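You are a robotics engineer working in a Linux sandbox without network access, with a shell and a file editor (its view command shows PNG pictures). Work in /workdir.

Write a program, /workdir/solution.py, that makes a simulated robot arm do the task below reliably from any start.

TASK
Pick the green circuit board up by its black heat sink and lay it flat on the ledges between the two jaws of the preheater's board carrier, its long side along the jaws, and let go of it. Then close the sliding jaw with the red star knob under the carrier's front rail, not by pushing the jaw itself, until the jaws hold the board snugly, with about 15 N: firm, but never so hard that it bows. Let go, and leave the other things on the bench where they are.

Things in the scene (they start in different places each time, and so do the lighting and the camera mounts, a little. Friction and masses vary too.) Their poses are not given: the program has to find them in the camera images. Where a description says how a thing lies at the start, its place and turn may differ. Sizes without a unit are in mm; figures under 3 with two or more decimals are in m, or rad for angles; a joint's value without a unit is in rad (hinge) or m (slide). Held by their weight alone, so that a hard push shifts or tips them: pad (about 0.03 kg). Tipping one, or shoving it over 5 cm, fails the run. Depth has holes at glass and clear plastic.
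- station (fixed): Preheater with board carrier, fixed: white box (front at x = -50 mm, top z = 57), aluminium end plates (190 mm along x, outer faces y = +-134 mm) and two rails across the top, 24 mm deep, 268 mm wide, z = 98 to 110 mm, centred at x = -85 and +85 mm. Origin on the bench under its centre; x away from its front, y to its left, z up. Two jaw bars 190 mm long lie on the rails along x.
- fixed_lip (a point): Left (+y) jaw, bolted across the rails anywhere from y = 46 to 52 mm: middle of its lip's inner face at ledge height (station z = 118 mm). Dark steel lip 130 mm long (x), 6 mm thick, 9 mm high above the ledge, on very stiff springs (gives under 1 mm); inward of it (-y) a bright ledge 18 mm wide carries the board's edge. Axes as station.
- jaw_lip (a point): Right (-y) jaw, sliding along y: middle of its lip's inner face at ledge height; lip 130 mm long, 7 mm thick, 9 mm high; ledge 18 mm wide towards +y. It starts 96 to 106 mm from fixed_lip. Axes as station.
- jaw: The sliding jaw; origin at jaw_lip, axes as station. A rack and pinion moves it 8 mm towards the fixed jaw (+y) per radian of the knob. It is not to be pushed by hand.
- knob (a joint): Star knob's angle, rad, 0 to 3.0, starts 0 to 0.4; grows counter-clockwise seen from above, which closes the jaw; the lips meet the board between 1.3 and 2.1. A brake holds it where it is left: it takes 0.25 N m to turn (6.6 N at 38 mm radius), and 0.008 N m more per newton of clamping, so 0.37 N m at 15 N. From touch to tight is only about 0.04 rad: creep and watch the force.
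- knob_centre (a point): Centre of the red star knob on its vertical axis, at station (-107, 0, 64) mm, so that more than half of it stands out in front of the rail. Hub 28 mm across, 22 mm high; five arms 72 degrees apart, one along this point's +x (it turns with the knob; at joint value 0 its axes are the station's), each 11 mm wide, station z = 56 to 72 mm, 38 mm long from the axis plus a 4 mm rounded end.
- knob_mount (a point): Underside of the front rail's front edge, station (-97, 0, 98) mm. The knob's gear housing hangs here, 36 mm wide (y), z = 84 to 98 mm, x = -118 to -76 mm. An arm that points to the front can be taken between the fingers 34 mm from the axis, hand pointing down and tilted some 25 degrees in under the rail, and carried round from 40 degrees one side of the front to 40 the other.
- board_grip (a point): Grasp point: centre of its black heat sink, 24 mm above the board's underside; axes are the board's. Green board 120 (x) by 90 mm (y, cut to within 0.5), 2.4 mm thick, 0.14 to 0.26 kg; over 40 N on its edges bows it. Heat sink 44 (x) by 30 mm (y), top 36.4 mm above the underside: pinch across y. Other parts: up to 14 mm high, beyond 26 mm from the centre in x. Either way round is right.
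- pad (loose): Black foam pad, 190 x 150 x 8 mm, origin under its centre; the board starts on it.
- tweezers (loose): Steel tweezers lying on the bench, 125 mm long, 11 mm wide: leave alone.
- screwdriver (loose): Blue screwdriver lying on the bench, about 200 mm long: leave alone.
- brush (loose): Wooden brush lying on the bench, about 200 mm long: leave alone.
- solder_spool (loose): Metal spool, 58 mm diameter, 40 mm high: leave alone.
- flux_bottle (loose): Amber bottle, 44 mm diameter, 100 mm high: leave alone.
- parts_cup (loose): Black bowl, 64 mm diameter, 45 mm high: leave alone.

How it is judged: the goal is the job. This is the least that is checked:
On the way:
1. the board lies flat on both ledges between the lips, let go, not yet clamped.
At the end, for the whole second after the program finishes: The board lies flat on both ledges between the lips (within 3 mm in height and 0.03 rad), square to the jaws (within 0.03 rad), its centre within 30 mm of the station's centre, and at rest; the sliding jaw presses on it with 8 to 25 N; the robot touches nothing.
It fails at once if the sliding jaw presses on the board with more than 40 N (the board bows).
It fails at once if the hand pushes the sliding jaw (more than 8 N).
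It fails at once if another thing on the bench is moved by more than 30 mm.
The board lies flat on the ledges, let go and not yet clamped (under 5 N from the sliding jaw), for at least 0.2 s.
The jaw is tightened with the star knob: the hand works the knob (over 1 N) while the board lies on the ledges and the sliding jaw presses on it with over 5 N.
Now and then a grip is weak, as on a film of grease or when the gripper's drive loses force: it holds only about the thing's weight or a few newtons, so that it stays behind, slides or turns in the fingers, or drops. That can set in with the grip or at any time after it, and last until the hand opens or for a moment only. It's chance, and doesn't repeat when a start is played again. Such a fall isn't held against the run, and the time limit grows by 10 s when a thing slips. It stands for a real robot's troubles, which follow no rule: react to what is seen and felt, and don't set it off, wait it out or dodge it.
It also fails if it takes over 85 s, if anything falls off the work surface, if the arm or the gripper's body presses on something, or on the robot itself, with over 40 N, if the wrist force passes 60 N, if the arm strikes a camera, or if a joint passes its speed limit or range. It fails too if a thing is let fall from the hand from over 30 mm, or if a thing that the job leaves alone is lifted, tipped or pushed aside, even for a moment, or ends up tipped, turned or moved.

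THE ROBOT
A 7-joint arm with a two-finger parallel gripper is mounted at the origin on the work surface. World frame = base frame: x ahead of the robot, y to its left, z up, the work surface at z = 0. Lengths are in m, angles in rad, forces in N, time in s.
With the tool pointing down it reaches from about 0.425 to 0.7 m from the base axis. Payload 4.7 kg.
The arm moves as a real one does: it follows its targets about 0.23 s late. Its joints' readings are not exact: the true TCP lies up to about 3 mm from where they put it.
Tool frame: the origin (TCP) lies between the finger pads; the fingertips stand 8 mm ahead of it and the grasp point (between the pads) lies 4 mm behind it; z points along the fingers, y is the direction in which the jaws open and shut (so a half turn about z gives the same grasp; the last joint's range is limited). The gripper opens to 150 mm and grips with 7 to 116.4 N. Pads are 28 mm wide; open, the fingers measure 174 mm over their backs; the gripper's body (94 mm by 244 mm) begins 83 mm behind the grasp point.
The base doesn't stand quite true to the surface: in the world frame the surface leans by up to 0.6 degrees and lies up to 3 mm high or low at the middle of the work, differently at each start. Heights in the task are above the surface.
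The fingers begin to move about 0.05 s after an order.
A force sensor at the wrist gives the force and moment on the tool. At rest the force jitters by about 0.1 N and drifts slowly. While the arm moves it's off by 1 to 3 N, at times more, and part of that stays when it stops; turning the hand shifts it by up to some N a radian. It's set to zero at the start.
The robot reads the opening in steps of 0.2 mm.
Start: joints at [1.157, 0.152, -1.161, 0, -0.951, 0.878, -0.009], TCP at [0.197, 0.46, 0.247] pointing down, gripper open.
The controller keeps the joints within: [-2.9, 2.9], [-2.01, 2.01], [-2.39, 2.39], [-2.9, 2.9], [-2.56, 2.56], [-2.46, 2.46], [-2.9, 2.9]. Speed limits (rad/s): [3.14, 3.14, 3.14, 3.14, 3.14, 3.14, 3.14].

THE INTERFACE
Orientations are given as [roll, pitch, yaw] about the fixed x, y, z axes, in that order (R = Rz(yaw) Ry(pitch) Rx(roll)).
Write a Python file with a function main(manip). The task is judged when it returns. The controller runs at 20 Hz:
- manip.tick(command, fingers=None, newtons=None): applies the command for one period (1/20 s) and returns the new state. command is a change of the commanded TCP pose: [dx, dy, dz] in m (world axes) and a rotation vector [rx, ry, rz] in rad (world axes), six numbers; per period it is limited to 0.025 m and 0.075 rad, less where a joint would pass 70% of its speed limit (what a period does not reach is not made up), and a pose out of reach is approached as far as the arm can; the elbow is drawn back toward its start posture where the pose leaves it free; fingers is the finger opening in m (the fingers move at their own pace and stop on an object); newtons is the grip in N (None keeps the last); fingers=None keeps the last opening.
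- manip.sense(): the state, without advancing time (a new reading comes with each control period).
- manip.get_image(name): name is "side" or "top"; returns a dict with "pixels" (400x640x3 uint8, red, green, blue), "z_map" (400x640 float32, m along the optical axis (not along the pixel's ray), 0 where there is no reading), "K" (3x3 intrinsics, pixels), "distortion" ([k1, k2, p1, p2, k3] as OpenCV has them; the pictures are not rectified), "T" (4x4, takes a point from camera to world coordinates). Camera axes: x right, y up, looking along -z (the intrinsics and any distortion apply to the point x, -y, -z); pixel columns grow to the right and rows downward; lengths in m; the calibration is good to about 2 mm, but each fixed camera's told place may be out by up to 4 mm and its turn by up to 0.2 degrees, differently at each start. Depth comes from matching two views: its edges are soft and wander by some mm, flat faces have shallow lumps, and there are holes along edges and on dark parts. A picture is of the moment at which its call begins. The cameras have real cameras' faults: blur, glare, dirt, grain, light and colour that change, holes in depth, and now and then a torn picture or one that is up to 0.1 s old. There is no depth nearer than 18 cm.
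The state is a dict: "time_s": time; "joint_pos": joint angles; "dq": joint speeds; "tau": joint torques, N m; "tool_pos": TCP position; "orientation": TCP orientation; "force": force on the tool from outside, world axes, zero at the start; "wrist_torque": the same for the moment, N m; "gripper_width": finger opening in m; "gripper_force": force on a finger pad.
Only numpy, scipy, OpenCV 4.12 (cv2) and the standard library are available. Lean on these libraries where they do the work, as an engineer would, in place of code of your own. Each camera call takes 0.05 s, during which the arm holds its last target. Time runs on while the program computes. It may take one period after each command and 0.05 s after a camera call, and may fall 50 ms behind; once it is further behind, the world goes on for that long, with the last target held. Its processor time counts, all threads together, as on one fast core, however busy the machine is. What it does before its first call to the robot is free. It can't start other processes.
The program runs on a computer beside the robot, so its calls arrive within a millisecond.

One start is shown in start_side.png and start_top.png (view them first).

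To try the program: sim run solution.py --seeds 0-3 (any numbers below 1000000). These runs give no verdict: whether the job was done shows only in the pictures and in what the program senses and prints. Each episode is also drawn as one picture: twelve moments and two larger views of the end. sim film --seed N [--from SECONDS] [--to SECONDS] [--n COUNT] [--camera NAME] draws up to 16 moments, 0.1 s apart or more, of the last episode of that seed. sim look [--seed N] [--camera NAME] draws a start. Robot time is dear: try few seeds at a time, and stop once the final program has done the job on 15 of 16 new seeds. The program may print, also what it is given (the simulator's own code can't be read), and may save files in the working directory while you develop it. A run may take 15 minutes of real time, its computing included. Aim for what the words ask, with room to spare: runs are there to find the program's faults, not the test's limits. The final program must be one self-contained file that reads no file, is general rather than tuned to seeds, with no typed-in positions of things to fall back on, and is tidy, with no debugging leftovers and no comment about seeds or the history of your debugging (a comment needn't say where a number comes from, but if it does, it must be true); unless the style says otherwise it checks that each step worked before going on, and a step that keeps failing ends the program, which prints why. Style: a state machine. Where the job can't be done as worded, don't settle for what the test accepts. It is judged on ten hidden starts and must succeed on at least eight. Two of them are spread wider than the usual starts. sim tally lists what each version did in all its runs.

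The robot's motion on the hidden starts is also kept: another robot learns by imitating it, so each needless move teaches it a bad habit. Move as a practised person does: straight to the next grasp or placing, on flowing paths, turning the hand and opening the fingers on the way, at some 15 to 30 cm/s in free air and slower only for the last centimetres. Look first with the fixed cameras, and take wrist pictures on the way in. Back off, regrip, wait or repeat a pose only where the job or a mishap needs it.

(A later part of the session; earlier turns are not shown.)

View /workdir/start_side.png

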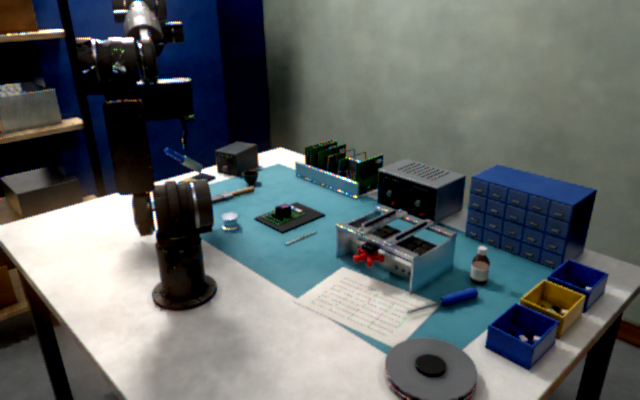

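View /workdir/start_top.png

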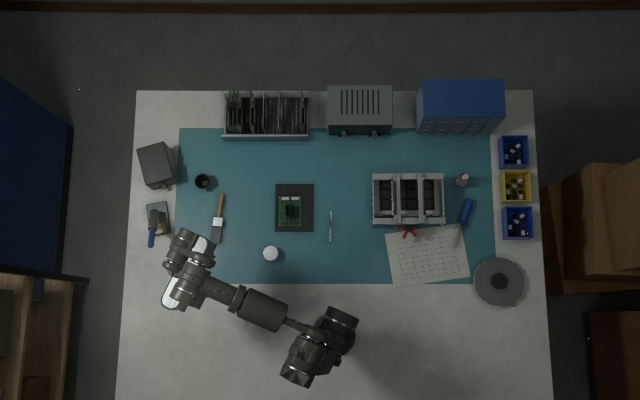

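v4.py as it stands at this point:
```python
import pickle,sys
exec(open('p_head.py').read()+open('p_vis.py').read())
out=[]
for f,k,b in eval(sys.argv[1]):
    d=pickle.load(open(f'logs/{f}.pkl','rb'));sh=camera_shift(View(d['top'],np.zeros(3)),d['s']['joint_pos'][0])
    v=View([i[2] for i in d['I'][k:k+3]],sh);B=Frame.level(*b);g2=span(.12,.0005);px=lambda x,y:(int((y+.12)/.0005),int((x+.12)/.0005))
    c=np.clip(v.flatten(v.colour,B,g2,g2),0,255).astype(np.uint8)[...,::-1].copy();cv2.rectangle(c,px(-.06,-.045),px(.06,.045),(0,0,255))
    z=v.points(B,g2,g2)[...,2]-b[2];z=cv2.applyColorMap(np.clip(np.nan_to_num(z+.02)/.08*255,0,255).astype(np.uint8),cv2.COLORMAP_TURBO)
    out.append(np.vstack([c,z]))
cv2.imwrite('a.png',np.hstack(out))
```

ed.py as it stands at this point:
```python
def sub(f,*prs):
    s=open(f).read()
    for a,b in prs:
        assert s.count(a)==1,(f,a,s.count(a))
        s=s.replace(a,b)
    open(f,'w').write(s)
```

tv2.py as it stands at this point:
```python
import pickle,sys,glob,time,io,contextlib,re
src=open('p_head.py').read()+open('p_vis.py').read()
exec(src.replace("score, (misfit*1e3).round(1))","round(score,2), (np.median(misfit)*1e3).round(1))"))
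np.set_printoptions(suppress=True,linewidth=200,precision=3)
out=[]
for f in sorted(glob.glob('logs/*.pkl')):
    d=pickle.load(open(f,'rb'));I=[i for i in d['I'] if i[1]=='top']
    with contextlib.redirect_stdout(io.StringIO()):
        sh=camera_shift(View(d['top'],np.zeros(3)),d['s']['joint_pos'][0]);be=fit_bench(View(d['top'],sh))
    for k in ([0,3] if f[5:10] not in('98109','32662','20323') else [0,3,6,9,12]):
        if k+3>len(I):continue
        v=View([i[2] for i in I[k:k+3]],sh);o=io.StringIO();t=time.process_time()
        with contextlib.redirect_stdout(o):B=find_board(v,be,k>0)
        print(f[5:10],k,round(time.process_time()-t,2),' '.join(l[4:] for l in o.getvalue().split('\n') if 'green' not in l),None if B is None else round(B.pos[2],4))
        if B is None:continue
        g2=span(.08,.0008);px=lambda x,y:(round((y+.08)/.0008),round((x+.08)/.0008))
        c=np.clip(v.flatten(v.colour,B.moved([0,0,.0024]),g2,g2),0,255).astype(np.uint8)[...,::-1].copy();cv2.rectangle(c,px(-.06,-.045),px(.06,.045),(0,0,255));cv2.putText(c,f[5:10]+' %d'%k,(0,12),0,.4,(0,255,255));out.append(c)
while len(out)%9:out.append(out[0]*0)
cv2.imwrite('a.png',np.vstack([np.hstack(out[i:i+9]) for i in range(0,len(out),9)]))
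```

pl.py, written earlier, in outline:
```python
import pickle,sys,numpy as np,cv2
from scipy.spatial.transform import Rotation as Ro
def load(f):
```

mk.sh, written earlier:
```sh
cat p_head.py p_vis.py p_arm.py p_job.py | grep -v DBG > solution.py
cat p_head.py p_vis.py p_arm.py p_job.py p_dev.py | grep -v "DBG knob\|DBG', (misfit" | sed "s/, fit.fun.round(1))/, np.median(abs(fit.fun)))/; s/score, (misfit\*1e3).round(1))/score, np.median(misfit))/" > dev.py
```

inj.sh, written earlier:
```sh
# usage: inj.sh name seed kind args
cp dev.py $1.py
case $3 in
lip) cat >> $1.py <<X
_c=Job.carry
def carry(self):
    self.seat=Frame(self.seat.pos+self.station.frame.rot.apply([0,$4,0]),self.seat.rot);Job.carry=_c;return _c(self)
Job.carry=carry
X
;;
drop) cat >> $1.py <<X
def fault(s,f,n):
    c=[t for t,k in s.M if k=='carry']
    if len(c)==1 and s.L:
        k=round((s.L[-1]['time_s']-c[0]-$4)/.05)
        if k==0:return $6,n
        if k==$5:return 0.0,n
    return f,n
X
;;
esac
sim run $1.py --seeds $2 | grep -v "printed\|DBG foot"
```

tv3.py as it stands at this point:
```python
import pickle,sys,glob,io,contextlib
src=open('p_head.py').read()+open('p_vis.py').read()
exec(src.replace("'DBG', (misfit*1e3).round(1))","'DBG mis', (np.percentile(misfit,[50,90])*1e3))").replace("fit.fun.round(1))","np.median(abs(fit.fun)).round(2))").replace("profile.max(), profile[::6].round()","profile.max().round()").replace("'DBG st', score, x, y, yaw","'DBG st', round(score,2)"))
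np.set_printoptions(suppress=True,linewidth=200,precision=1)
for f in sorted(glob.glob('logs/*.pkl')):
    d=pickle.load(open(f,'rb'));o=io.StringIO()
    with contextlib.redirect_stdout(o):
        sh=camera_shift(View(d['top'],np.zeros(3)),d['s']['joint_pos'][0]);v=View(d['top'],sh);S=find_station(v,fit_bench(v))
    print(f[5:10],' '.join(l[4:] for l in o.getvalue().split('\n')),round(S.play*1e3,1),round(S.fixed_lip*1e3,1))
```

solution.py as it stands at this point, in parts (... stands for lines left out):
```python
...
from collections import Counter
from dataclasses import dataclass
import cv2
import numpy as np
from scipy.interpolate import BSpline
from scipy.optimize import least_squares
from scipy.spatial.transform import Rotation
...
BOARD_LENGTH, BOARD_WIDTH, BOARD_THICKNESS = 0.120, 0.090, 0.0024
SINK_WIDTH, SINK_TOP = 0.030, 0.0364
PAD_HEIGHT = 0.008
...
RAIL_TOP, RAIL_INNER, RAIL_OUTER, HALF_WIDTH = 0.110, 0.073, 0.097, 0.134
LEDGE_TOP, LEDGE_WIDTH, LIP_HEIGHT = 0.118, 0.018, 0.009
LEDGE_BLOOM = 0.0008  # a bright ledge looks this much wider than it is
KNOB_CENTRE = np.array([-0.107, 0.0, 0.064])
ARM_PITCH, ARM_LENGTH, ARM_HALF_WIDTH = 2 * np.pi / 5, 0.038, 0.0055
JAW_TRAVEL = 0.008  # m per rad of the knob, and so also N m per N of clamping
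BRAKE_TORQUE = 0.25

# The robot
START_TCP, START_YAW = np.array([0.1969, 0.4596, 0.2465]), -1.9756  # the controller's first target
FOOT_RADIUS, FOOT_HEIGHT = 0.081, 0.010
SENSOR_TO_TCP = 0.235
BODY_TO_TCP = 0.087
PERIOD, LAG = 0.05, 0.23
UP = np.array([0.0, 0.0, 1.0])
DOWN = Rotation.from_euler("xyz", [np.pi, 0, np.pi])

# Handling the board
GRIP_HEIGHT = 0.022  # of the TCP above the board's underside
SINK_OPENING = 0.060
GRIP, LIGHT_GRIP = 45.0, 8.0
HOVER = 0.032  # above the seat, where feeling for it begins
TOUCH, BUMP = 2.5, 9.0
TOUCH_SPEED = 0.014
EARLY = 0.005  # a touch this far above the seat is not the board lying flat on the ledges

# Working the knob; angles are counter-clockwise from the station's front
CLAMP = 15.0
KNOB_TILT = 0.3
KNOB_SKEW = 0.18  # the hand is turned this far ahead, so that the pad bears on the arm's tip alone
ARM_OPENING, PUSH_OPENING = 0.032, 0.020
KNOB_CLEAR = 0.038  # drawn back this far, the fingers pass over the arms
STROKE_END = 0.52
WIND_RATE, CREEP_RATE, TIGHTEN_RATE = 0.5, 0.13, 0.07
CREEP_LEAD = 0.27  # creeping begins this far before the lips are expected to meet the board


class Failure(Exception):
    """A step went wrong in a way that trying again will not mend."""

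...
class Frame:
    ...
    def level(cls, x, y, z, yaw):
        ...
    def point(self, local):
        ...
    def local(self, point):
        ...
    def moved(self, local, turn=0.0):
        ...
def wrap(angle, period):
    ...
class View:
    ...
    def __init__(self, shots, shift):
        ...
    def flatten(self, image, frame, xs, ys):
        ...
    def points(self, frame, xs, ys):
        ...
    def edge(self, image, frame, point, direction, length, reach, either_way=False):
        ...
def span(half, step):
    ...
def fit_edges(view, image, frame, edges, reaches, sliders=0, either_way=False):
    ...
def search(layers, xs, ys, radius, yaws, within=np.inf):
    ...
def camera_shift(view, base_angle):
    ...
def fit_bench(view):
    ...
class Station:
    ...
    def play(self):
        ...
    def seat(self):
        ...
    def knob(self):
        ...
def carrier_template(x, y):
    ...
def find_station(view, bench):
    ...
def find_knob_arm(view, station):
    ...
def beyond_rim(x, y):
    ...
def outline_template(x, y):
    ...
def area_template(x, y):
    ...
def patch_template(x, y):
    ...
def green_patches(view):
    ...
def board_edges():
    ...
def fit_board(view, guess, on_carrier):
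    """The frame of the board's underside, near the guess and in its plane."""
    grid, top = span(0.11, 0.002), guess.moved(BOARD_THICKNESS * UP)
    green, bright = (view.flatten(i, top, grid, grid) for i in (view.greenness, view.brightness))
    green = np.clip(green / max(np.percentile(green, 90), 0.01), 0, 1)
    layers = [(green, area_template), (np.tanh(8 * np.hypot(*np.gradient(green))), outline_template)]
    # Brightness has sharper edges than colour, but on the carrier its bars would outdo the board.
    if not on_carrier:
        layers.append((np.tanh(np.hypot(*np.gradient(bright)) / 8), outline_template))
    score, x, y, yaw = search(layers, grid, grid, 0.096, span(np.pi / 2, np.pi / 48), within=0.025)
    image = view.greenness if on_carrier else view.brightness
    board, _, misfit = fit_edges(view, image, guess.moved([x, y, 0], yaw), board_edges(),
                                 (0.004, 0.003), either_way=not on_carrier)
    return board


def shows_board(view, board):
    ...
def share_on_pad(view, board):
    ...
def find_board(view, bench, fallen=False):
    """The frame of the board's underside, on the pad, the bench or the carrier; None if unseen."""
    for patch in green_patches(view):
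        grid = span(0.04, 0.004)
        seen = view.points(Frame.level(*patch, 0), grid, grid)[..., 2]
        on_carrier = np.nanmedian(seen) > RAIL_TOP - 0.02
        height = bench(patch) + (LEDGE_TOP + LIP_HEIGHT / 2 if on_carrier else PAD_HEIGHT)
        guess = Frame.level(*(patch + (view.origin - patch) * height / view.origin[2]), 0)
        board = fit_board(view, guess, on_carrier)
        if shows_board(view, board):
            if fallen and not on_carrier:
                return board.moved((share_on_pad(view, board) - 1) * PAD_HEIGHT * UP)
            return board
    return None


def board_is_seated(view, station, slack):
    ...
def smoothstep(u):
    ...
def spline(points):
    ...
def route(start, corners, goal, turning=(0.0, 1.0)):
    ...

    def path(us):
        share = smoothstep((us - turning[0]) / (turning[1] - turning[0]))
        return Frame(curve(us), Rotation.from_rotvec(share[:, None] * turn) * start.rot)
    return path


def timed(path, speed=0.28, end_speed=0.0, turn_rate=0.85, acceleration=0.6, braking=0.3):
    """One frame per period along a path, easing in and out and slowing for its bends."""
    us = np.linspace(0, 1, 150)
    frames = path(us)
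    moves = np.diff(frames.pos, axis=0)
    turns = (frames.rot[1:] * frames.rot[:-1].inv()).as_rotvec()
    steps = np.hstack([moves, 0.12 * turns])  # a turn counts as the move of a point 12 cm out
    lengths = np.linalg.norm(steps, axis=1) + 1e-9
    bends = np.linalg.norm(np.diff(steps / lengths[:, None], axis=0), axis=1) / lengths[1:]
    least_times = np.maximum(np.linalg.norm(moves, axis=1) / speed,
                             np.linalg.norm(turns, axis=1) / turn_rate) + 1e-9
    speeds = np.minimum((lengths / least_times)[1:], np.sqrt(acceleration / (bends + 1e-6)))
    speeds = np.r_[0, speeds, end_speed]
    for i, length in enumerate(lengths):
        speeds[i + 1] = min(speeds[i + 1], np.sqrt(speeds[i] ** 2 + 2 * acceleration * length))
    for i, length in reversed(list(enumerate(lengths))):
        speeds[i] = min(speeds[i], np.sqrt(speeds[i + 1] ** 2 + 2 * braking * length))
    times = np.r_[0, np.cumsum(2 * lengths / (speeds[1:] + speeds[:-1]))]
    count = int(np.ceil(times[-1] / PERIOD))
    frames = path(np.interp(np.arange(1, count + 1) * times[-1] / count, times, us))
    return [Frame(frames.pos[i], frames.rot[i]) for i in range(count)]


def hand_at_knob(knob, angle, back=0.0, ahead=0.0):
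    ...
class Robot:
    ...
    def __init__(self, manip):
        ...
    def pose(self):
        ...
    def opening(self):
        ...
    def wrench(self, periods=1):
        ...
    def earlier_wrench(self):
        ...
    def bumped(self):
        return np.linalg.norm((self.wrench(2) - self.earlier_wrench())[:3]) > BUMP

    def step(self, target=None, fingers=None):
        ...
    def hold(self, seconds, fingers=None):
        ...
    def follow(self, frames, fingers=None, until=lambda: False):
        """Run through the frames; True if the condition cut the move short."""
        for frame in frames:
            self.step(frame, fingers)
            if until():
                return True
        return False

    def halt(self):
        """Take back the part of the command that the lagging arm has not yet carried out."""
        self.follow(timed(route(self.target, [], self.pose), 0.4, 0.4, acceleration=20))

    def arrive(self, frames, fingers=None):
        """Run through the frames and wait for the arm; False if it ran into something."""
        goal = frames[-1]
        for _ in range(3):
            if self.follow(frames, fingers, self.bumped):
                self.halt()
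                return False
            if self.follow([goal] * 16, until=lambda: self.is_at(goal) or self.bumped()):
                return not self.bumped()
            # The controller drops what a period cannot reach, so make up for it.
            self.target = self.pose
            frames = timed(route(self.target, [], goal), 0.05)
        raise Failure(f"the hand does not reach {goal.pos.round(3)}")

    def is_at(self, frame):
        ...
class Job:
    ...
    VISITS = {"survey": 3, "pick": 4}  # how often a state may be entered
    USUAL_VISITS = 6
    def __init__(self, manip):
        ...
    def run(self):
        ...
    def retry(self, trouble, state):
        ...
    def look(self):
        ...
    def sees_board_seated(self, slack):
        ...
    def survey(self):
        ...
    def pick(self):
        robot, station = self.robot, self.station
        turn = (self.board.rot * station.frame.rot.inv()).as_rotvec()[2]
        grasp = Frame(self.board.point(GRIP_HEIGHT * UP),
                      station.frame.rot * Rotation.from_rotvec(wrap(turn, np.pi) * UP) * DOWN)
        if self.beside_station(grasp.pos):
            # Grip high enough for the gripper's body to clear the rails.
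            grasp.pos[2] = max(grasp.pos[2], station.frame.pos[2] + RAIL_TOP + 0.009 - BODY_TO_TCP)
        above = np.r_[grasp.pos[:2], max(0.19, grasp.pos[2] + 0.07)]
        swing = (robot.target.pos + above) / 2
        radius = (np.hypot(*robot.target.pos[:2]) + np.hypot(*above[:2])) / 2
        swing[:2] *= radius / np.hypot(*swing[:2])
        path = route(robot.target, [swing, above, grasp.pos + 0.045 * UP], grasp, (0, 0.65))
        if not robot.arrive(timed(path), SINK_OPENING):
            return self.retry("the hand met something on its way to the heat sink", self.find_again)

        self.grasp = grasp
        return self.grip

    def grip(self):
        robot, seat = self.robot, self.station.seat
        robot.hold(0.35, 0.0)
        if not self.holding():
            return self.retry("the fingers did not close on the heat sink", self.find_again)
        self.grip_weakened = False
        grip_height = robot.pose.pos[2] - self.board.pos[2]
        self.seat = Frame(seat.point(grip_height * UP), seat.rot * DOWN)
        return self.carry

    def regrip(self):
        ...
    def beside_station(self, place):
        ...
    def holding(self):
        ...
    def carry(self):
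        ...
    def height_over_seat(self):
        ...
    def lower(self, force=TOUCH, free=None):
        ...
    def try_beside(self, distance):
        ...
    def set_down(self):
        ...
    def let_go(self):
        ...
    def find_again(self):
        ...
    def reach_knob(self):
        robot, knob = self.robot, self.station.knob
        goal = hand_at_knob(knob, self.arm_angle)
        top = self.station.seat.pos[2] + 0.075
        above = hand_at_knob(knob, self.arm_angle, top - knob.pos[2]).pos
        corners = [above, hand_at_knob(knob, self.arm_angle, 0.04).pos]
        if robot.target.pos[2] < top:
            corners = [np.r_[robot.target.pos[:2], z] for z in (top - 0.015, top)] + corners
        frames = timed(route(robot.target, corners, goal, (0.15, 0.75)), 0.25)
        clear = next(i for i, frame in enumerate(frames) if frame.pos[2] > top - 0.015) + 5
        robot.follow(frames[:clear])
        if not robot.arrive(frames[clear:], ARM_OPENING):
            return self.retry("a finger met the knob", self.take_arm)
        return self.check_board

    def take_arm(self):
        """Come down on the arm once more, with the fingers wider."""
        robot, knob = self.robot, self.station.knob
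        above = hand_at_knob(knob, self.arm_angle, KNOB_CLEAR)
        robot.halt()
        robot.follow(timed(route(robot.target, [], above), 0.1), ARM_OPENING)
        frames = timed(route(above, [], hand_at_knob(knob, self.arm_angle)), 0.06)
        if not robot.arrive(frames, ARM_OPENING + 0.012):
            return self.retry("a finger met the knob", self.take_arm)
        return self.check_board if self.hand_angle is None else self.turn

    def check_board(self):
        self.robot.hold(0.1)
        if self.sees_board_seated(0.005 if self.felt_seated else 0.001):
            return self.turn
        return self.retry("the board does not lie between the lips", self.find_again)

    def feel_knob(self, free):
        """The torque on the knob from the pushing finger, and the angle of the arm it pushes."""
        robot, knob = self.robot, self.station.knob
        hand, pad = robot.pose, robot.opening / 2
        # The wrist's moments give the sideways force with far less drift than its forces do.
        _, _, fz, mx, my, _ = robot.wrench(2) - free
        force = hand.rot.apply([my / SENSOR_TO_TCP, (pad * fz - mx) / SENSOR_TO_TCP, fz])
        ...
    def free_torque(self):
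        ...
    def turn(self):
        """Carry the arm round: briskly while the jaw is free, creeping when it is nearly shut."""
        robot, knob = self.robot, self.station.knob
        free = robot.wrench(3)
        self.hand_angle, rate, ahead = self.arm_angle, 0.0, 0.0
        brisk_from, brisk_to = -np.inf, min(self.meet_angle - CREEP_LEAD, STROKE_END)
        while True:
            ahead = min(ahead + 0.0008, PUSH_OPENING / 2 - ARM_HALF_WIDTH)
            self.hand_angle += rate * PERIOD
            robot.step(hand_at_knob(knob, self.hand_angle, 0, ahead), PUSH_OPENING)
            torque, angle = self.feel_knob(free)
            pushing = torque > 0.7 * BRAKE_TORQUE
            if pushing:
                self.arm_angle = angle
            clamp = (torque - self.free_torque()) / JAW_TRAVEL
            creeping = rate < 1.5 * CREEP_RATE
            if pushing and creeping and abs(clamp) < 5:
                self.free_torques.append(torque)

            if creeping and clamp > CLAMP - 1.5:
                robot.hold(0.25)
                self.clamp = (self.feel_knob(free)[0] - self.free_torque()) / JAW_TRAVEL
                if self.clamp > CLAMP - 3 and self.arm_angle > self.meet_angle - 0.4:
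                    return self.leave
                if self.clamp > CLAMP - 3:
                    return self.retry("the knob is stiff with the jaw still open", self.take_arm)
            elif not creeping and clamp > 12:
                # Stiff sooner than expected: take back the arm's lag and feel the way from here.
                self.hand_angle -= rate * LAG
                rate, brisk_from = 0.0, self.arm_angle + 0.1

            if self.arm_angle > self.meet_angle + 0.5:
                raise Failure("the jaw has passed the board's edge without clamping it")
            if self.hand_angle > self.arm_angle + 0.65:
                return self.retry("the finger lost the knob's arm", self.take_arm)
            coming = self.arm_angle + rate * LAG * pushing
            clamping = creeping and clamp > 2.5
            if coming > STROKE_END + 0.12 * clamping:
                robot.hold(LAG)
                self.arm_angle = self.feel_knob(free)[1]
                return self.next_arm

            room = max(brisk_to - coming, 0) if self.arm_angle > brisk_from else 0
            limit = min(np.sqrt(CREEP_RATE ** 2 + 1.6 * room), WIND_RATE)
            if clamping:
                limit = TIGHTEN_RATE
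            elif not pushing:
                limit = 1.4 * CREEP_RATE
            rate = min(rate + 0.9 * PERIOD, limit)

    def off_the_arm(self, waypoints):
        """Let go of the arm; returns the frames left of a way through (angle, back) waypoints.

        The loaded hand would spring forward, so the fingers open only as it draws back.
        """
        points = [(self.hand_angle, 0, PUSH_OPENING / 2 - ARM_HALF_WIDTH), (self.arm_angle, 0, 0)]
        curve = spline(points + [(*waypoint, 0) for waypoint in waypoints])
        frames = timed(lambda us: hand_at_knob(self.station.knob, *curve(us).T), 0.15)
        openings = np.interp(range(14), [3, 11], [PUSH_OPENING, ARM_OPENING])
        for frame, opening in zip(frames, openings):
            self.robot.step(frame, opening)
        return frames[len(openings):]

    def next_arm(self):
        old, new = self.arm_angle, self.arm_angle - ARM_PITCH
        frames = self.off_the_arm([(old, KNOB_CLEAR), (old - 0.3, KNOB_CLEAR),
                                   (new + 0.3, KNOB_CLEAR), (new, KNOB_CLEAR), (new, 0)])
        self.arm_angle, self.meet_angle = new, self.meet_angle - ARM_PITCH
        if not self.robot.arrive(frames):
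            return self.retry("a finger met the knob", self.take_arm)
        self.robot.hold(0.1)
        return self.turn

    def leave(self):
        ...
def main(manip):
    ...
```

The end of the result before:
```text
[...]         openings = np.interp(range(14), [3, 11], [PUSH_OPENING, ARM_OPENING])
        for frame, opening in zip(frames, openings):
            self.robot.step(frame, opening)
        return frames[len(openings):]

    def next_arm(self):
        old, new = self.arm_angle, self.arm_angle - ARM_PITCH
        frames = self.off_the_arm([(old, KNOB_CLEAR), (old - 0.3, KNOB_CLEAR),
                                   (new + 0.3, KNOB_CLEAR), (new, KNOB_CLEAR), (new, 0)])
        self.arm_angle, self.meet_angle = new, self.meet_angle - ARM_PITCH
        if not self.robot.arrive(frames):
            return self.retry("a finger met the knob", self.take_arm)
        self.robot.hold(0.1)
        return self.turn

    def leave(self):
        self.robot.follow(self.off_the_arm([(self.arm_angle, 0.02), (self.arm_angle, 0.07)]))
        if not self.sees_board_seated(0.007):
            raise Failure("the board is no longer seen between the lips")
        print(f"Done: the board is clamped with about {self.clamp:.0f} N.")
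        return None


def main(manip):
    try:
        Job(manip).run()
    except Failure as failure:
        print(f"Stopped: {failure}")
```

```bash
cd /workdir; python3 v4.py "[('77935',3,(.5889,-.1593,.118,.0586)),('91295',3,(.5276,-.251,.122,-.0725))]" >/dev/null; python3 - <<'E'
import cv2,numpy as np
a=cv2.imread('a.png');o=[]
for f in ('film_53_22','film_55_18'):
    i=cv2.imread(f'pics/{f}.png');o.append(cv2.resize(i[840:990,890:1090],(640,480),interpolation=cv2.INTER_CUBIC))
cv2.imwrite('a.png',np.hstack([a,np.vstack(o)]))
E
python3 pl.py 41234 12 18 b.png
```

View /workdir/a.png

View /workdir/b.png

```text
Traceback (most recent call last):
  File "<stdin>", line 5, in <module>
ValueError: all the input array dimensions except for the concatenation axis must match exactly, but along dimension 0, the array at index 0 has size 962 and the array at index 1 has size 960
```

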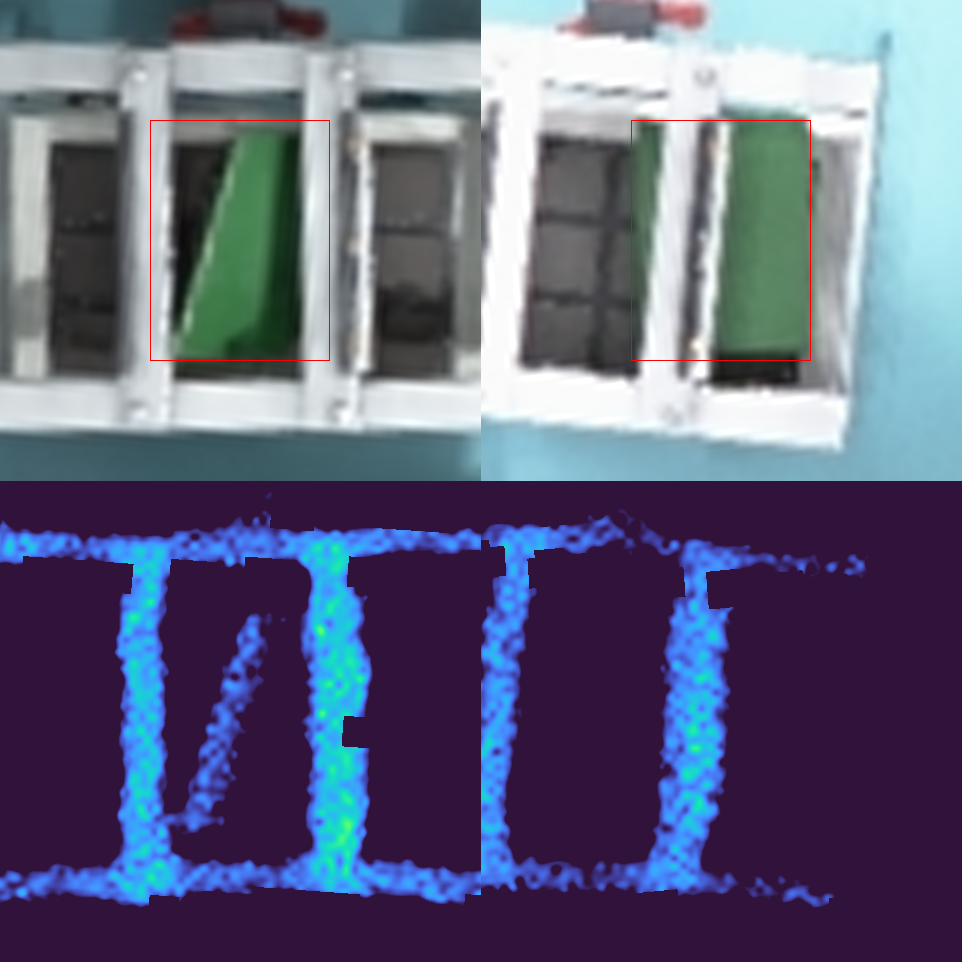

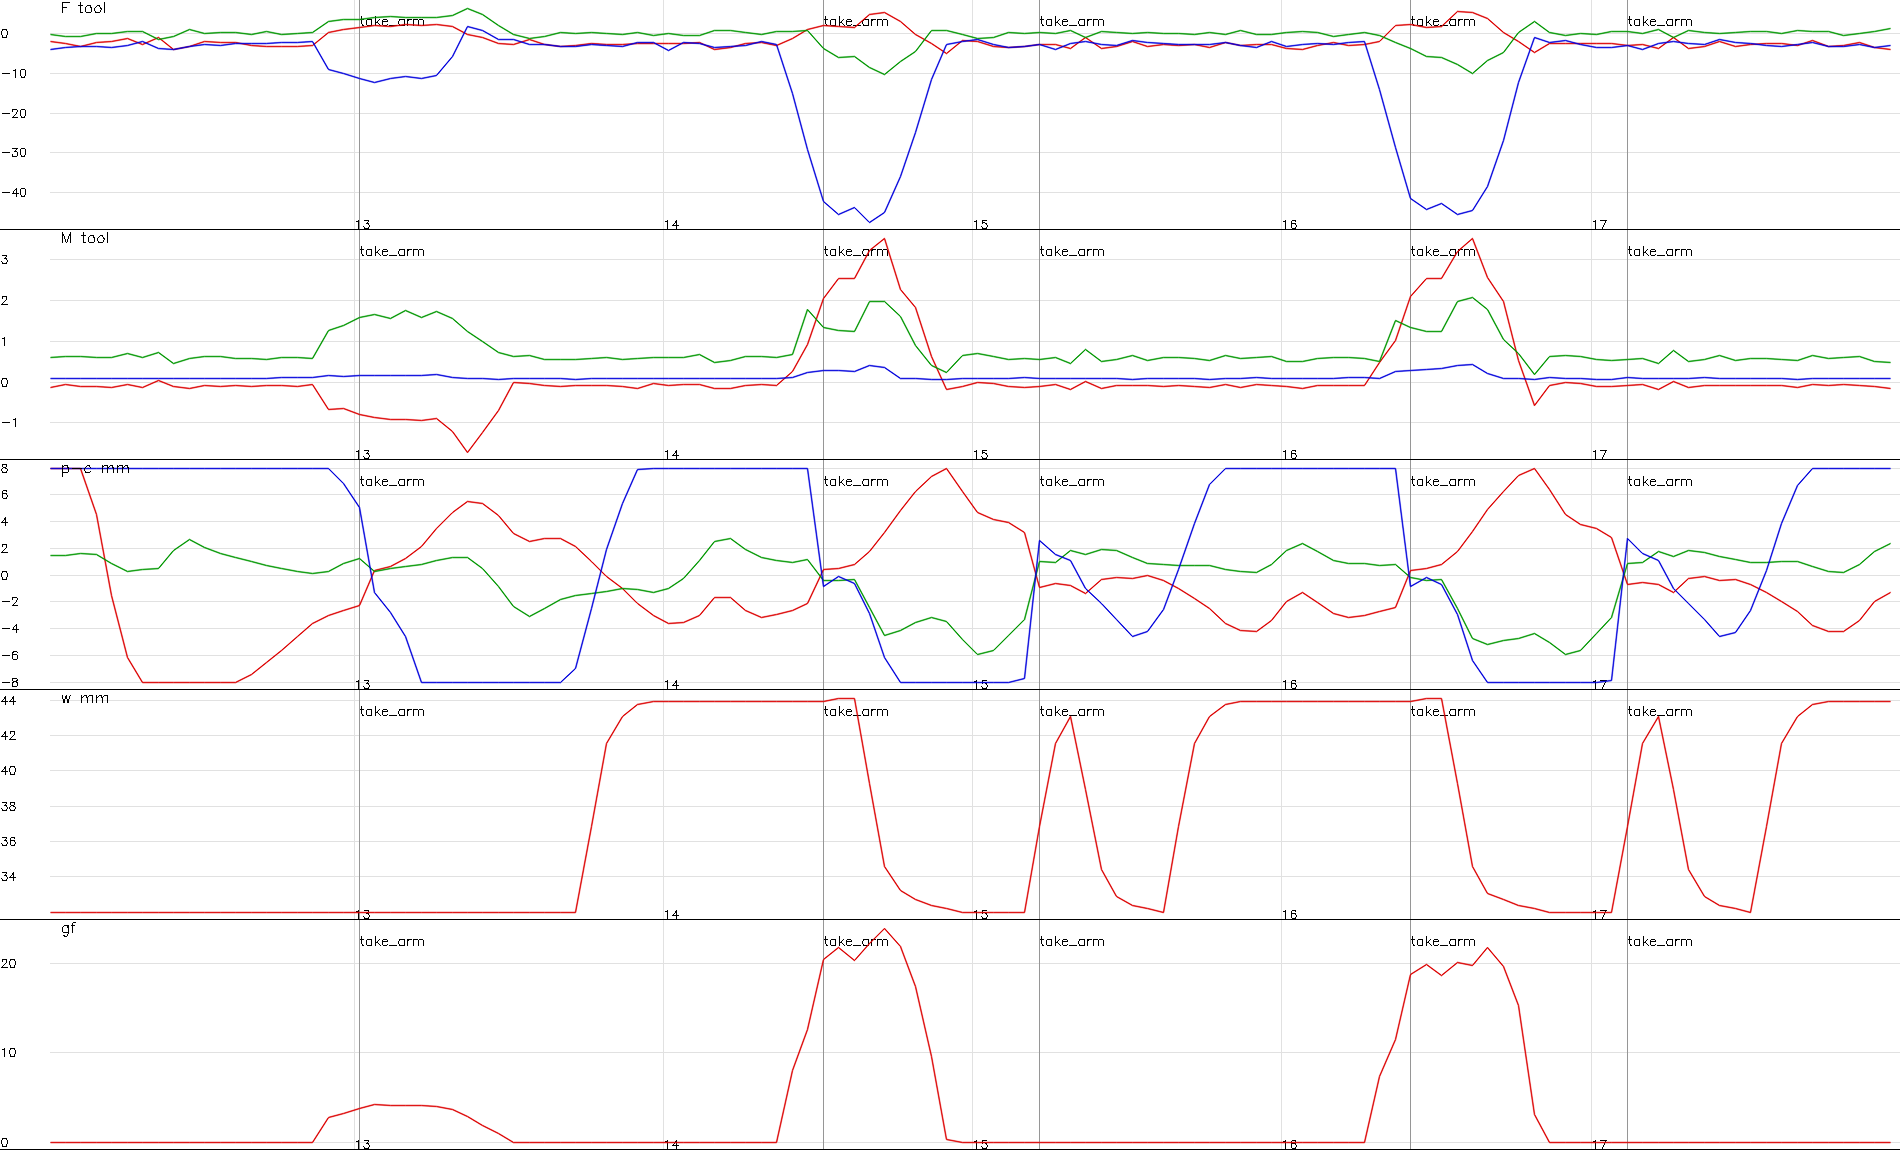

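```bash
cd /workdir; python3 - <<'E'
from ed import sub
sub('p_arm.py',('''def timed(path, speed=0.28, end_speed=0.0, turn_rate=0.85, acceleration=0.6, braking=0.3):
    """One frame per period along a path, easing in and out and slowing for its bends."""
''','''def timed(path, speed=0.28, end_speed=0.0, gentle_for=0.0, acceleration=0.6):
    """One frame per period along a path, easing in and out and slowing for its bends.

    The last stretch, `gentle_for` long, is slow enough for a bump to do no harm.
    """
'''),("/ turn_rate)","/ TURN_RATE)"),("2 * braking *","2 * BRAKING *"),
("    speeds = np.r_[0, speeds, end_speed]\n","    gentle = lengths.sum() - np.cumsum(lengths[:-1]) < gentle_for\n    speeds = np.r_[0, np.where(gentle, np.minimum(speeds, GENTLE_SPEED), speeds), end_speed]\n"))
sub('p_head.py',("UP = np.array","TURN_RATE, BRAKING, GENTLE_SPEED = 0.85, 0.3, 0.04\nUP = np.array"),
("KNOB_CLEAR = 0.038  # drawn back this far, the fingers pass over the arms\n","KNOB_CLEAR = 0.038  # drawn back this far, the fingers pass over the arms\nKNOB_DEPTH = 0.02  # the fingertips come this far down past the arms' tops\n"))
s=open('p_job.py').read();a=s.index("    def take_arm");b=s.index("    def check_board")
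s=s[:a]+'''    def take_arm(self):
        """Come down on the arm afresh, and a little to either side if a finger lands on it."""
        robot, knob = self.robot, self.station.knob
        robot.halt()
        for shift in (0.0, -0.25, 0.25):
            angle = self.arm_angle + shift
            above = hand_at_knob(knob, angle, KNOB_CLEAR)
            lifted = np.r_[robot.target.pos[:2], above.pos[2]]
            robot.follow(timed(route(robot.target, [lifted], above), 0.1) + [above] * 6, ARM_OPENING)
            if robot.arrive(timed(route(above, [], hand_at_knob(knob, angle)), GENTLE_SPEED)):
                self.arm_angle = angle
                if self.hand_angle is not None:
                    return self.turn
                self.meet_angle += shift
                return self.check_board
        robot.follow(timed(route(robot.target, [], above), 0.1))
        raise Failure("the fingers do not get astride an arm of the knob")

'''+s[b:]
open('p_job.py','w').write(s)
sub('p_job.py',("goal, (0.15, 0.75)), 0.25)","goal, (0.15, 0.75)), 0.25,\n                       gentle_for=KNOB_DEPTH)"),
("def off_the_arm(self, waypoints):","def off_the_arm(self, waypoints, gentle_for=0.0):"),
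("*curve(us).T), 0.15)","*curve(us).T), 0.15,\n                       gentle_for=gentle_for)"),
("(new, KNOB_CLEAR), (new, 0)])","(new, KNOB_CLEAR), (new, 0)],\n                                  gentle_for=KNOB_DEPTH)"),
("self.find_again)\n\n        self.grasp = grasp","self.find_again)\n        self.grasp = grasp"))
sub('p_vis.py',("        if shows_board(view, board):\n","        sides = view.points(board, span(0.036, 0.004), [-0.033, 0.033])[..., 2]\n        if shows_board(view, board) and not np.any(abs(np.nanmedian(sides, 0) - height) > 0.03):\n"),
('''    layers = [(green, area_template), (np.tanh(8 * np.hypot(*np.gradient(green))), outline_template)]
''','''    green_rim = np.tanh(8 * np.hypot(*np.gradient(green)))
    layers = [(green, area_template), (green_rim, outline_template)]
'''),
("    score, x, y, yaw = search(layers","    _, x, y, yaw = search(layers"),
('''    board, _, misfit = fit_edges(view, image, guess.moved([x, y, 0], yaw), board_edges(),
                                 (0.004, 0.003), either_way=not on_carrier)
    print('DBG board', score, (misfit*1e3).round(1))
    return board
''','''    return fit_edges(view, image, guess.moved([x, y, 0], yaw), board_edges(), (0.004, 0.003),
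                     either_way=not on_carrier)[0]
'''),
('''    """The frame of the board's underside, on the pad, the bench or the carrier; None if unseen."""''','''    """The frame of the board's underside, lying face up on the pad, the bench or the carrier."""'''))
E
sed -i 's/self.arm_angle+=$4;/self.arm_angle+=$4;self.meet_angle+=$4;/' inj.sh; sh mk.sh; python3 tv2.py 2>&1 | awk '{print $1,$2,$NF}' | grep -i "none\|error\|warn"; python3 tv2.py | wc -l; awk 'length>100{print FILENAME": "FNR}' solution.py; sh inj.sh fa 17 arm 0.36 >o1 & sh inj.sh fb 24 arm -0.34 > o2; wait; cat o1 o2
```

```text
77935 3 None
91295 3 None
98109 3 None
98109 6 None
98109 9 None
98109 12 None
52
solution.py: 758
seed 17: ran (32.8 s, 0.2 s of it while the program computed)
  peaks (forces smoothed over 0.04 s; joint_speed as a share of its limit): {'wrist_N': 27.57, 'joint_speed': 0.42}
    DBG [0.6037 0.2404 0.0022] -0.054094794184605346 play 0.010544135085111678 a0 -0.42453636978159964 y0 -54.045589132711704 board [ 0.4897 -0.2404  0.0058] 0.02277519742101867
    DBG grip 0.029756 44.938931465148926
    5.5 s: the grip went weak before the board was up
    DBG grip 0.029756 44.94478940963745
    DBG touch -0.6554562691393484 [  0.0816   0.5078 -10.3806   0.1944   0.0043   0.0068] [ 0.     -0.0001 -0.0007]
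    14.0 s: a finger met the knob
    DBG seated 1.2 1.1 play 5.3 0.0
    DBG tight 23.920449507199876 free 0.25 0 angle -0.24400064427079687 late -1.537481160128157
    18.4 s: the knob is stiff with the jaw still open
    DBG tight 17.257454551294703 free 0.25 2 angle -0.28710818647852365 late -0.3239516408999665
    DBG seated 1.3 6.1 play 5.3 0.004
    Done: the board is clamped with about 17 N.
    logs/41234.pkl [(0.05, 'survey'), (0.4, 'pick'), (5.1, 'grip'), (5.45, 'carry'), (5.55, 'regrip'), (5.85, 'grip'), (6.2, 'carry'), (8.9, 'set_down'), (11.1, 'reach_knob'), (14.0, 'take_arm'), (17.65, 'check_board'), (17.9, 'turn'), (18.4, 'take_arm'), (22.15, 'turn'), (24.85, 'next_arm'), (28.05, 'turn'), (30.3, 'leave')]
seed 17 drawn, picture: /workdir/pics/film_57_17.png
1 run
seed 24: ran (35.34 s, 0.19 s of it while the program computed)
  peaks (forces smoothed over 0.04 s; joint_speed as a share of its limit): {'wrist_N': 53.37, 'joint_speed': 0.43}
    DBG [ 0.522  -0.2455 -0.0027] 0.0009725289691765786 play 0.013926463525560373 a0 -0.488356824990986 y0 -54.49334874691428 board [0.4757 0.3144 0.0111] -0.2281184140787185
    DBG grip 0.029756 44.96800661087036
    DBG wait 0.2 DBG wait 0.9 DBG wait 1.6 DBG wait 2.2 DBG wait 2.9 DBG wait 3.7 DBG wait 4.0 DBG wait 2.7 DBG wait 1.7 DBG wait 1.1 DBG wait 0.6 DBG wait 0.3 DBG touch 1.4633869361937446 [ 0.0493 -0.4409 -8.7084 -0.2524  0.1356  0.0025] [-0.     -0.0001  0.0015]
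    12.4 s: a finger met the knob
    DBG seated -4.0 0.7 play 7.0 0.0
    DBG tight 15.755711895094699 free 0.25641120755379376 76 angle 0.057369983941425055 late 0.11155592967328185
    DBG seated -3.9 6.8 play 7.0 0.013
    Done: the board is clamped with about 16 N.
    logs/43446.pkl [(0.05, 'survey'), (0.39, 'pick'), (3.74, 'grip'), (4.09, 'carry'), (7.04, 'set_down'), (9.64, 'reach_knob'), (12.39, 'take_arm'), (18.84, 'check_board'), (19.09, 'turn'), (23.09, 'next_arm'), (26.09, 'turn'), (32.74, 'leave')]
seed 24 drawn, picture: /workdir/pics/film_56_24.png
1 run
```

```bash
cd /workdir; python3 - <<'E'
from pl import *
d=load('logs/43446.pkl');cv2.imwrite('b.png',plot(d,11.5,19,W=1600,H=220,panels=[('F',d['F']),('z,cmd',np.clip(np.c_[d['p'][:,2],d['c'][:,2]]*1e3,50,125))]))
E
```

View /workdir/b.png

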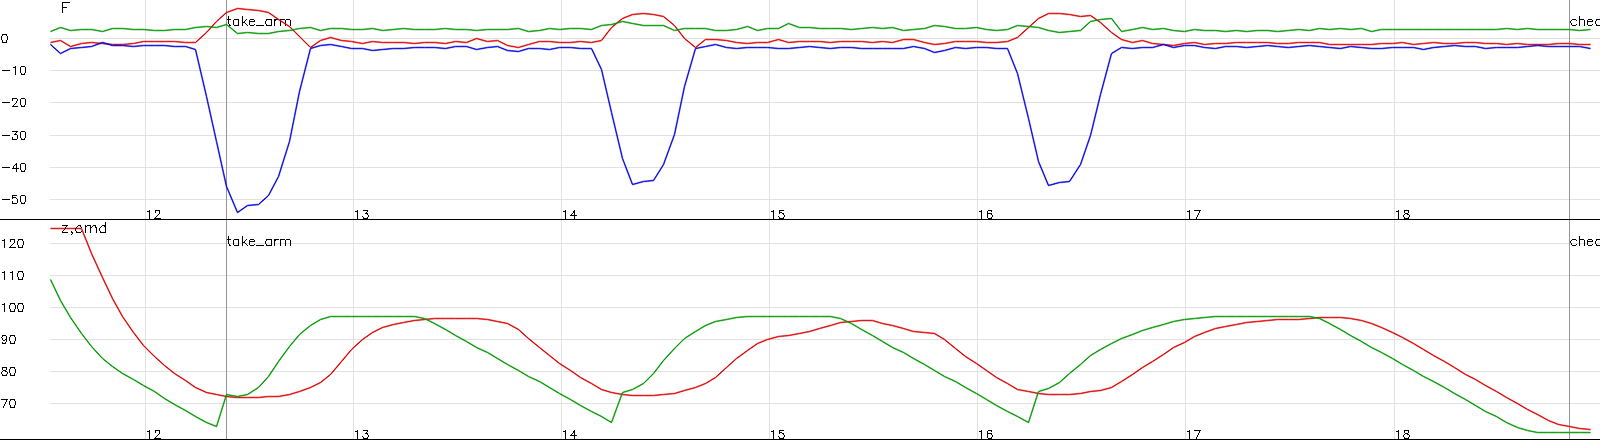

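```bash
cd /workdir; python3 - <<'E'
from pl import *
import glob
mx=[]
for f in glob.glob('logs/*.pkl'):
    d=load(f);F=d['F'];t=d['t'];M=d['M']+[(t[-1],'end')];best=0
    if any(n=='take_arm' for _,n in M):continue
    for (a,n),(b,_) in zip(M,M[1:]):
        if n in('pick','reach_knob','next_arm'):
            for i in np.nonzero((t>a+(0 if n=='pick' else .7))&(t<b-(.4 if n=='pick' else 0)))[0]:
                if i>11:best=max(best,np.linalg.norm(F[i]-np.median(F[i-10:i-2],0)))
    mx.append(round(best,1))
print(sorted(mx))
from ed import sub
sub('p_arm.py',("(self.wrench(2) - self.earlier_wrench())[:3]","(self.wrench() - self.earlier_wrench())[:3]"),
('''    def halt(self):
        """Take back the part of the command that the lagging arm has not yet carried out."""
        self.follow(timed(route(self.target, [], self.pose), 0.4, 0.4, acceleration=20))
''','''    def halt(self, recoil=0.0):
        """Take back what the lagging arm has not yet carried out, and draw back by the recoil."""
        goal = self.pose.moved(-recoil * UP)
        self.follow(timed(route(self.target, [], goal), 0.45, 0.45, acceleration=50))
'''),
('''            if self.follow(frames, fingers, self.bumped):
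                self.halt()
                return False
            if self.follow([goal] * 16, until=lambda: self.is_at(goal) or self.bumped()):
                return not self.bumped()
''','''            if not self.follow(frames, fingers, self.bumped):
                self.follow([goal] * 16, until=lambda: self.is_at(goal) or self.bumped())
            if self.bumped():
                self.halt(recoil=0.01)
                return False
            if self.is_at(goal):
                return True
'''))
sub('p_job.py',("        robot.halt()\n        for shift","        for shift"),
('''            robot.follow(timed(route(robot.target, [lifted], above), 0.1) + [above] * 6, ARM_OPENING)
            if robot.arrive(timed(route(above, [], hand_at_knob(knob, angle)), GENTLE_SPEED)):
                self.arm_angle = angle
                if self.hand_angle is not None:
                    return self.turn
                self.meet_angle += shift
                return self.check_board
''','''            robot.follow(timed(route(robot.target, [lifted], above), 0.1), ARM_OPENING)
            robot.hold(0.3)
            if robot.arrive(timed(route(above, [], hand_at_knob(knob, angle)), 0.025)):
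                self.arm_angle, self.meet_angle = angle, self.meet_angle + shift
                return self.check_board if self.hand_angle is None else self.turn
'''),
('''                    return self.retry("the knob is stiff''','''                    robot.halt()
                    return self.retry("the knob is stiff'''),
('''                return self.retry("the finger lost''','''                robot.halt()
                return self.retry("the finger lost'''))
sub('p_head.py',("0.85, 0.3, 0.04","0.85, 0.3, 0.035"))
E
sh mk.sh; sh inj.sh fb 24 arm -0.34; awk 'length>100{print FILENAME": "FNR}' solution.py; sed -n 338,565p solution.py
```

```text
[np.float64(2.5), np.float64(2.9), np.float64(2.9), np.float64(3.0), np.float64(3.0), np.float64(3.1), np.float64(3.2), np.float64(3.2), np.float64(3.4), np.float64(3.5), np.float64(3.6), np.float64(3.6), np.float64(3.6), np.float64(3.6), np.float64(3.8), np.float64(3.9), np.float64(4.2), np.float64(4.6), np.float64(4.7), np.float64(4.7), np.float64(4.8), np.float64(5.7), np.float64(5.9)]
seed 24: ran (36.01 s, 0.21 s of it while the program computed)
  peaks (forces smoothed over 0.04 s; joint_speed as a share of its limit): {'wrist_N': 30.41, 'joint_speed': 0.43}
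    DBG [ 0.522  -0.2455 -0.0027] 0.0009725289691765786 play 0.013926463525560373 a0 -0.488356824990986 y0 -54.49334874691428 board [0.4757 0.3144 0.0111] -0.2281184140787185
    DBG grip 0.029756 44.960153102874756
    DBG wait 0.3 DBG wait 0.9 DBG wait 1.6 DBG wait 2.3 DBG wait 3.0 DBG wait 3.8 DBG wait 4.1 DBG wait 2.8 DBG wait 1.7 DBG wait 1.1 DBG wait 0.7 DBG wait 0.3 DBG touch 1.4676655436417496 [-0.0114 -0.5167 -8.6995 -0.2433  0.1575  0.0003] [-0.     -0.      0.0015]
    12.4 s: a finger met the knob
    DBG seated -4.3 0.7 play 7.0 0.0
    DBG tight 15.577955293825003 free 0.25627612395279153 75 angle 0.05592602459652245 late 0.11011197032837924
    DBG seated -4.0 7.0 play 7.0 0.013
    Done: the board is clamped with about 16 N.
    logs/43446.pkl [(0.05, 'survey'), (0.41, 'pick'), (3.76, 'grip'), (4.11, 'carry'), (7.06, 'set_down'), (9.66, 'reach_knob'), (12.41, 'take_arm'), (19.71, 'check_board'), (19.96, 'turn'), (23.81, 'next_arm'), (26.81, 'turn'), (33.41, 'leave')]
seed 24 drawn, picture: /workdir/pics/film_58_24.png
1 run
    green, bright = (view.flatten(i, top, grid, grid) for i in (view.greenness, view.brightness))
    green = np.clip(green / max(np.percentile(green, 90), 0.01), 0, 1)
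    green_rim = np.tanh(8 * np.hypot(*np.gradient(green)))
    layers = [(green, area_template), (green_rim, outline_template)]
    # Brightness has sharper edges than colour, but on the carrier its bars would outdo the board.
    if not on_carrier:
        layers.append((np.tanh(np.hypot(*np.gradient(bright)) / 8), outline_template))
    _, x, y, yaw = search(layers, grid, grid, 0.096, span(np.pi / 2, np.pi / 48), within=0.025)
    image = view.greenness if on_carrier else view.brightness
    return fit_edges(view, image, guess.moved([x, y, 0], yaw), board_edges(), (0.004, 0.003),
                     either_way=not on_carrier)[0]


def shows_board(view, board):
    """Whether both long sides are green up to the outline, with the heat sink between them."""
    ys = span(0.055, 0.011)
    bands = view.flatten(view.greenness, board, span(0.036, 0.004), ys).mean(0)
    inner, outer = bands[[2, -3]], bands[[0, -1]]
    middle = span(0.008, 0.004)
    sink = view.flatten(view.greenness, board.moved(SINK_TOP * UP), middle, middle).mean()
    return min(inner - outer) > 0.008 and sink < 0.7 * inner.mean()


def share_on_pad(view, board):
    """How much of the board's rim has the pad beside it, which alone is darker than the board."""
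    grid = span(0.07, 0.002)
    flat, out = view.flatten(view.brightness, board, grid, grid), beyond_rim(grid[:, None], grid)
    return np.mean(flat[abs(out - 0.008) < 0.002] < np.median(flat[abs(out + 0.007) < 0.003]))


def find_board(view, bench, fallen=False):
    """The frame of the board's underside, lying face up on the pad, the bench or the carrier."""
    for patch in green_patches(view):
        grid = span(0.04, 0.004)
        seen = view.points(Frame.level(*patch, 0), grid, grid)[..., 2]
        on_carrier = np.nanmedian(seen) > RAIL_TOP - 0.02
        height = bench(patch) + (LEDGE_TOP + LIP_HEIGHT / 2 if on_carrier else PAD_HEIGHT)
        guess = Frame.level(*(patch + (view.origin - patch) * height / view.origin[2]), 0)
        board = fit_board(view, guess, on_carrier)
        sides = view.points(board, span(0.036, 0.004), [-0.033, 0.033])[..., 2]
        if shows_board(view, board) and not np.any(abs(np.nanmedian(sides, 0) - height) > 0.03):
            if fallen and not on_carrier:
                return board.moved((share_on_pad(view, board) - 1) * PAD_HEIGHT * UP)
            return board
    return None


def board_is_seated(view, station, slack):
    """Whether the board lies between the lips, give or take the slack."""
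    board, _, _ = fit_edges(view, view.greenness, station.seat, board_edges(), (0.010, 0.005))
    x, y, _ = station.seat.local(board.pos)
    yaw = (board.rot * station.seat.rot.inv()).magnitude()
    return (shows_board(view, board) and abs(x) < 0.02
            and abs(y) + yaw * BOARD_LENGTH / 2 < station.play / 2 + slack)


# ---------------------------------------------------------------- moving

def smoothstep(u):
    u = np.clip(u, 0, 1)
    return u * u * (3 - 2 * u)


def spline(points):
    """A curve, u from 0 to 1, from the first point to the last, rounding those between."""
    degree = min(2, len(points) - 1)
    knots = np.r_[[0] * degree, np.linspace(0, 1, len(points) - degree + 1), [1] * degree]
    return BSpline(knots, np.array(points), degree)


def route(start, corners, goal, turning=(0.0, 1.0)):
    """A path that rounds the corners and turns the hand over the given part of the way."""
    curve = spline([start.pos, *corners, goal.pos])
    turn = (goal.rot * start.rot.inv()).as_rotvec()

    def path(us):
        share = smoothstep((us - turning[0]) / (turning[1] - turning[0]))
        return Frame(curve(us), Rotation.from_rotvec(share[:, None] * turn) * start.rot)
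    return path


def timed(path, speed=0.28, end_speed=0.0, gentle_for=0.0, acceleration=0.6):
    """One frame per period along a path, easing in and out and slowing for its bends.

    The last stretch, `gentle_for` long, is slow enough for a bump to do no harm.
    """
    us = np.linspace(0, 1, 150)
    frames = path(us)
    moves = np.diff(frames.pos, axis=0)
    turns = (frames.rot[1:] * frames.rot[:-1].inv()).as_rotvec()
    steps = np.hstack([moves, 0.12 * turns])  # a turn counts as the move of a point 12 cm out
    lengths = np.linalg.norm(steps, axis=1) + 1e-9
    bends = np.linalg.norm(np.diff(steps / lengths[:, None], axis=0), axis=1) / lengths[1:]
    least_times = np.maximum(np.linalg.norm(moves, axis=1) / speed,
                             np.linalg.norm(turns, axis=1) / TURN_RATE) + 1e-9
    speeds = np.minimum((lengths / least_times)[1:], np.sqrt(acceleration / (bends + 1e-6)))
    gentle = lengths.sum() - np.cumsum(lengths[:-1]) < gentle_for
    speeds = np.r_[0, np.where(gentle, np.minimum(speeds, GENTLE_SPEED), speeds), end_speed]
    for i, length in enumerate(lengths):
        speeds[i + 1] = min(speeds[i + 1], np.sqrt(speeds[i] ** 2 + 2 * acceleration * length))
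    for i, length in reversed(list(enumerate(lengths))):
        speeds[i] = min(speeds[i], np.sqrt(speeds[i + 1] ** 2 + 2 * BRAKING * length))
    times = np.r_[0, np.cumsum(2 * lengths / (speeds[1:] + speeds[:-1]))]
    count = int(np.ceil(times[-1] / PERIOD))
    frames = path(np.interp(np.arange(1, count + 1) * times[-1] / count, times, us))
    return [Frame(frames.pos[i], frames.rot[i]) for i in range(count)]


def hand_at_knob(knob, angle, back=0.0, ahead=0.0):
    """The hand astride an arm's tip, drawn back along its fingers or moved ahead of the arm."""
    angle, back, ahead = np.broadcast_arrays(angle, back, ahead)
    arm = knob.rot * Rotation.from_rotvec(angle[..., None] * UP)
    hand = arm * Rotation.from_euler("xyz", [np.pi, KNOB_TILT, KNOB_SKEW])
    offset = np.stack([np.full(angle.shape, 0.001), -ahead, -back], -1)
    return Frame(knob.pos + arm.apply([ARM_LENGTH, 0, 0]) + hand.apply(offset), hand)


class Robot:
    """The arm, with its commanded pose and its past wrist readings."""

    def __init__(self, manip):
        self.manip = manip
        self.state = manip.sense()
        self.target = Frame(START_TCP, Rotation.from_euler("xyz", [np.pi, 0, START_YAW]))
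        self.grip = GRIP
        self.wrenches = [np.zeros(6)]

    @property
    def pose(self):
        return Frame(self.state["tool_pos"], Rotation.from_euler("xyz", self.state["orientation"]))

    @property
    def opening(self):
        return self.state["gripper_width"]

    def wrench(self, periods=1):
        """Force and moment in the tool's axes, averaged over the last periods."""
        return np.mean(self.wrenches[-periods:], axis=0)

    def earlier_wrench(self):
        """The reading of a moment ago, against which a new contact stands out."""
        return np.median(self.wrenches[-11:-3] or self.wrenches, axis=0)

    def bumped(self):
        return np.linalg.norm((self.wrench() - self.earlier_wrench())[:3]) > BUMP

    def step(self, target=None, fingers=None):
        target = target or self.target
        turn = (target.rot * self.target.rot.inv()).as_rotvec()
        self.state = self.manip.tick(np.r_[target.pos - self.target.pos, turn], fingers, self.grip)
        self.target = target
        readings = [self.state["force"], self.state["wrist_torque"]]
        self.wrenches.append(self.pose.rot.inv().apply(readings).ravel())

    def hold(self, seconds, fingers=None):
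        for _ in range(round(seconds / PERIOD)):
            self.step(None, fingers)

    def follow(self, frames, fingers=None, until=lambda: False):
        """Run through the frames; True if the condition cut the move short."""
        for frame in frames:
            self.step(frame, fingers)
            if until():
                return True
        return False

    def halt(self, recoil=0.0):
        """Take back what the lagging arm has not yet carried out, and draw back by the recoil."""
        goal = self.pose.moved(-recoil * UP)
        self.follow(timed(route(self.target, [], goal), 0.45, 0.45, acceleration=50))

    def arrive(self, frames, fingers=None):
        """Run through the frames and wait for the arm; False if it ran into something."""
        goal = frames[-1]
        for _ in range(3):
            if not self.follow(frames, fingers, self.bumped):
                self.follow([goal] * 16, until=lambda: self.is_at(goal) or self.bumped())
            if self.bumped():
                self.halt(recoil=0.01)
                return False
            if self.is_at(goal):
                return True
            # The controller drops what a period cannot reach, so make up for it.
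            self.target = self.pose
            frames = timed(route(self.target, [], goal), 0.05)
        raise Failure(f"the hand does not reach {goal.pos.round(3)}")

    def is_at(self, frame):
        return (np.linalg.norm(self.pose.pos - frame.pos) < 0.002
                and (self.pose.rot * frame.rot.inv()).magnitude() < 0.02)


# ---------------------------------------------------------------- the job

class Job:
    """The state machine. Each state is a method that returns the next state, or None when done."""

    VISITS = {"survey": 3, "pick": 4}  # how often a state may be entered
    USUAL_VISITS = 6

    def __init__(self, manip):
        self.manip, self.robot = manip, Robot(manip)
        self.camera_shift = np.zeros(3)
        self.bench = self.station = self.board = None
        self.grasp = self.seat = None  # the hand's poses, taking the board and leaving it
        self.grip_weakened = self.felt_seated = False
        self.arm_angle = None  # of the knob's arm in use
        self.meet_angle = None  # of that arm, when the lips are expected to meet the board
        self.hand_angle = None  # as last commanded while turning
        self.free_torques = []  # felt while creeping
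        self.clamp = None
        self.visits, self.trouble = Counter(), ""

    def run(self):
        state = self.survey
        while state:
            name = state.__name__
            self.visits[name] += 1
            if self.visits[name] > self.VISITS.get(name, self.USUAL_VISITS):
                raise Failure(f"'{name}' was tried too often; last trouble: {self.trouble}")
            state = state()

    def retry(self, trouble, state):
        print(f"{self.robot.state['time_s']:.1f} s: {trouble}")
        self.trouble = trouble
        return state

    def look(self):
```

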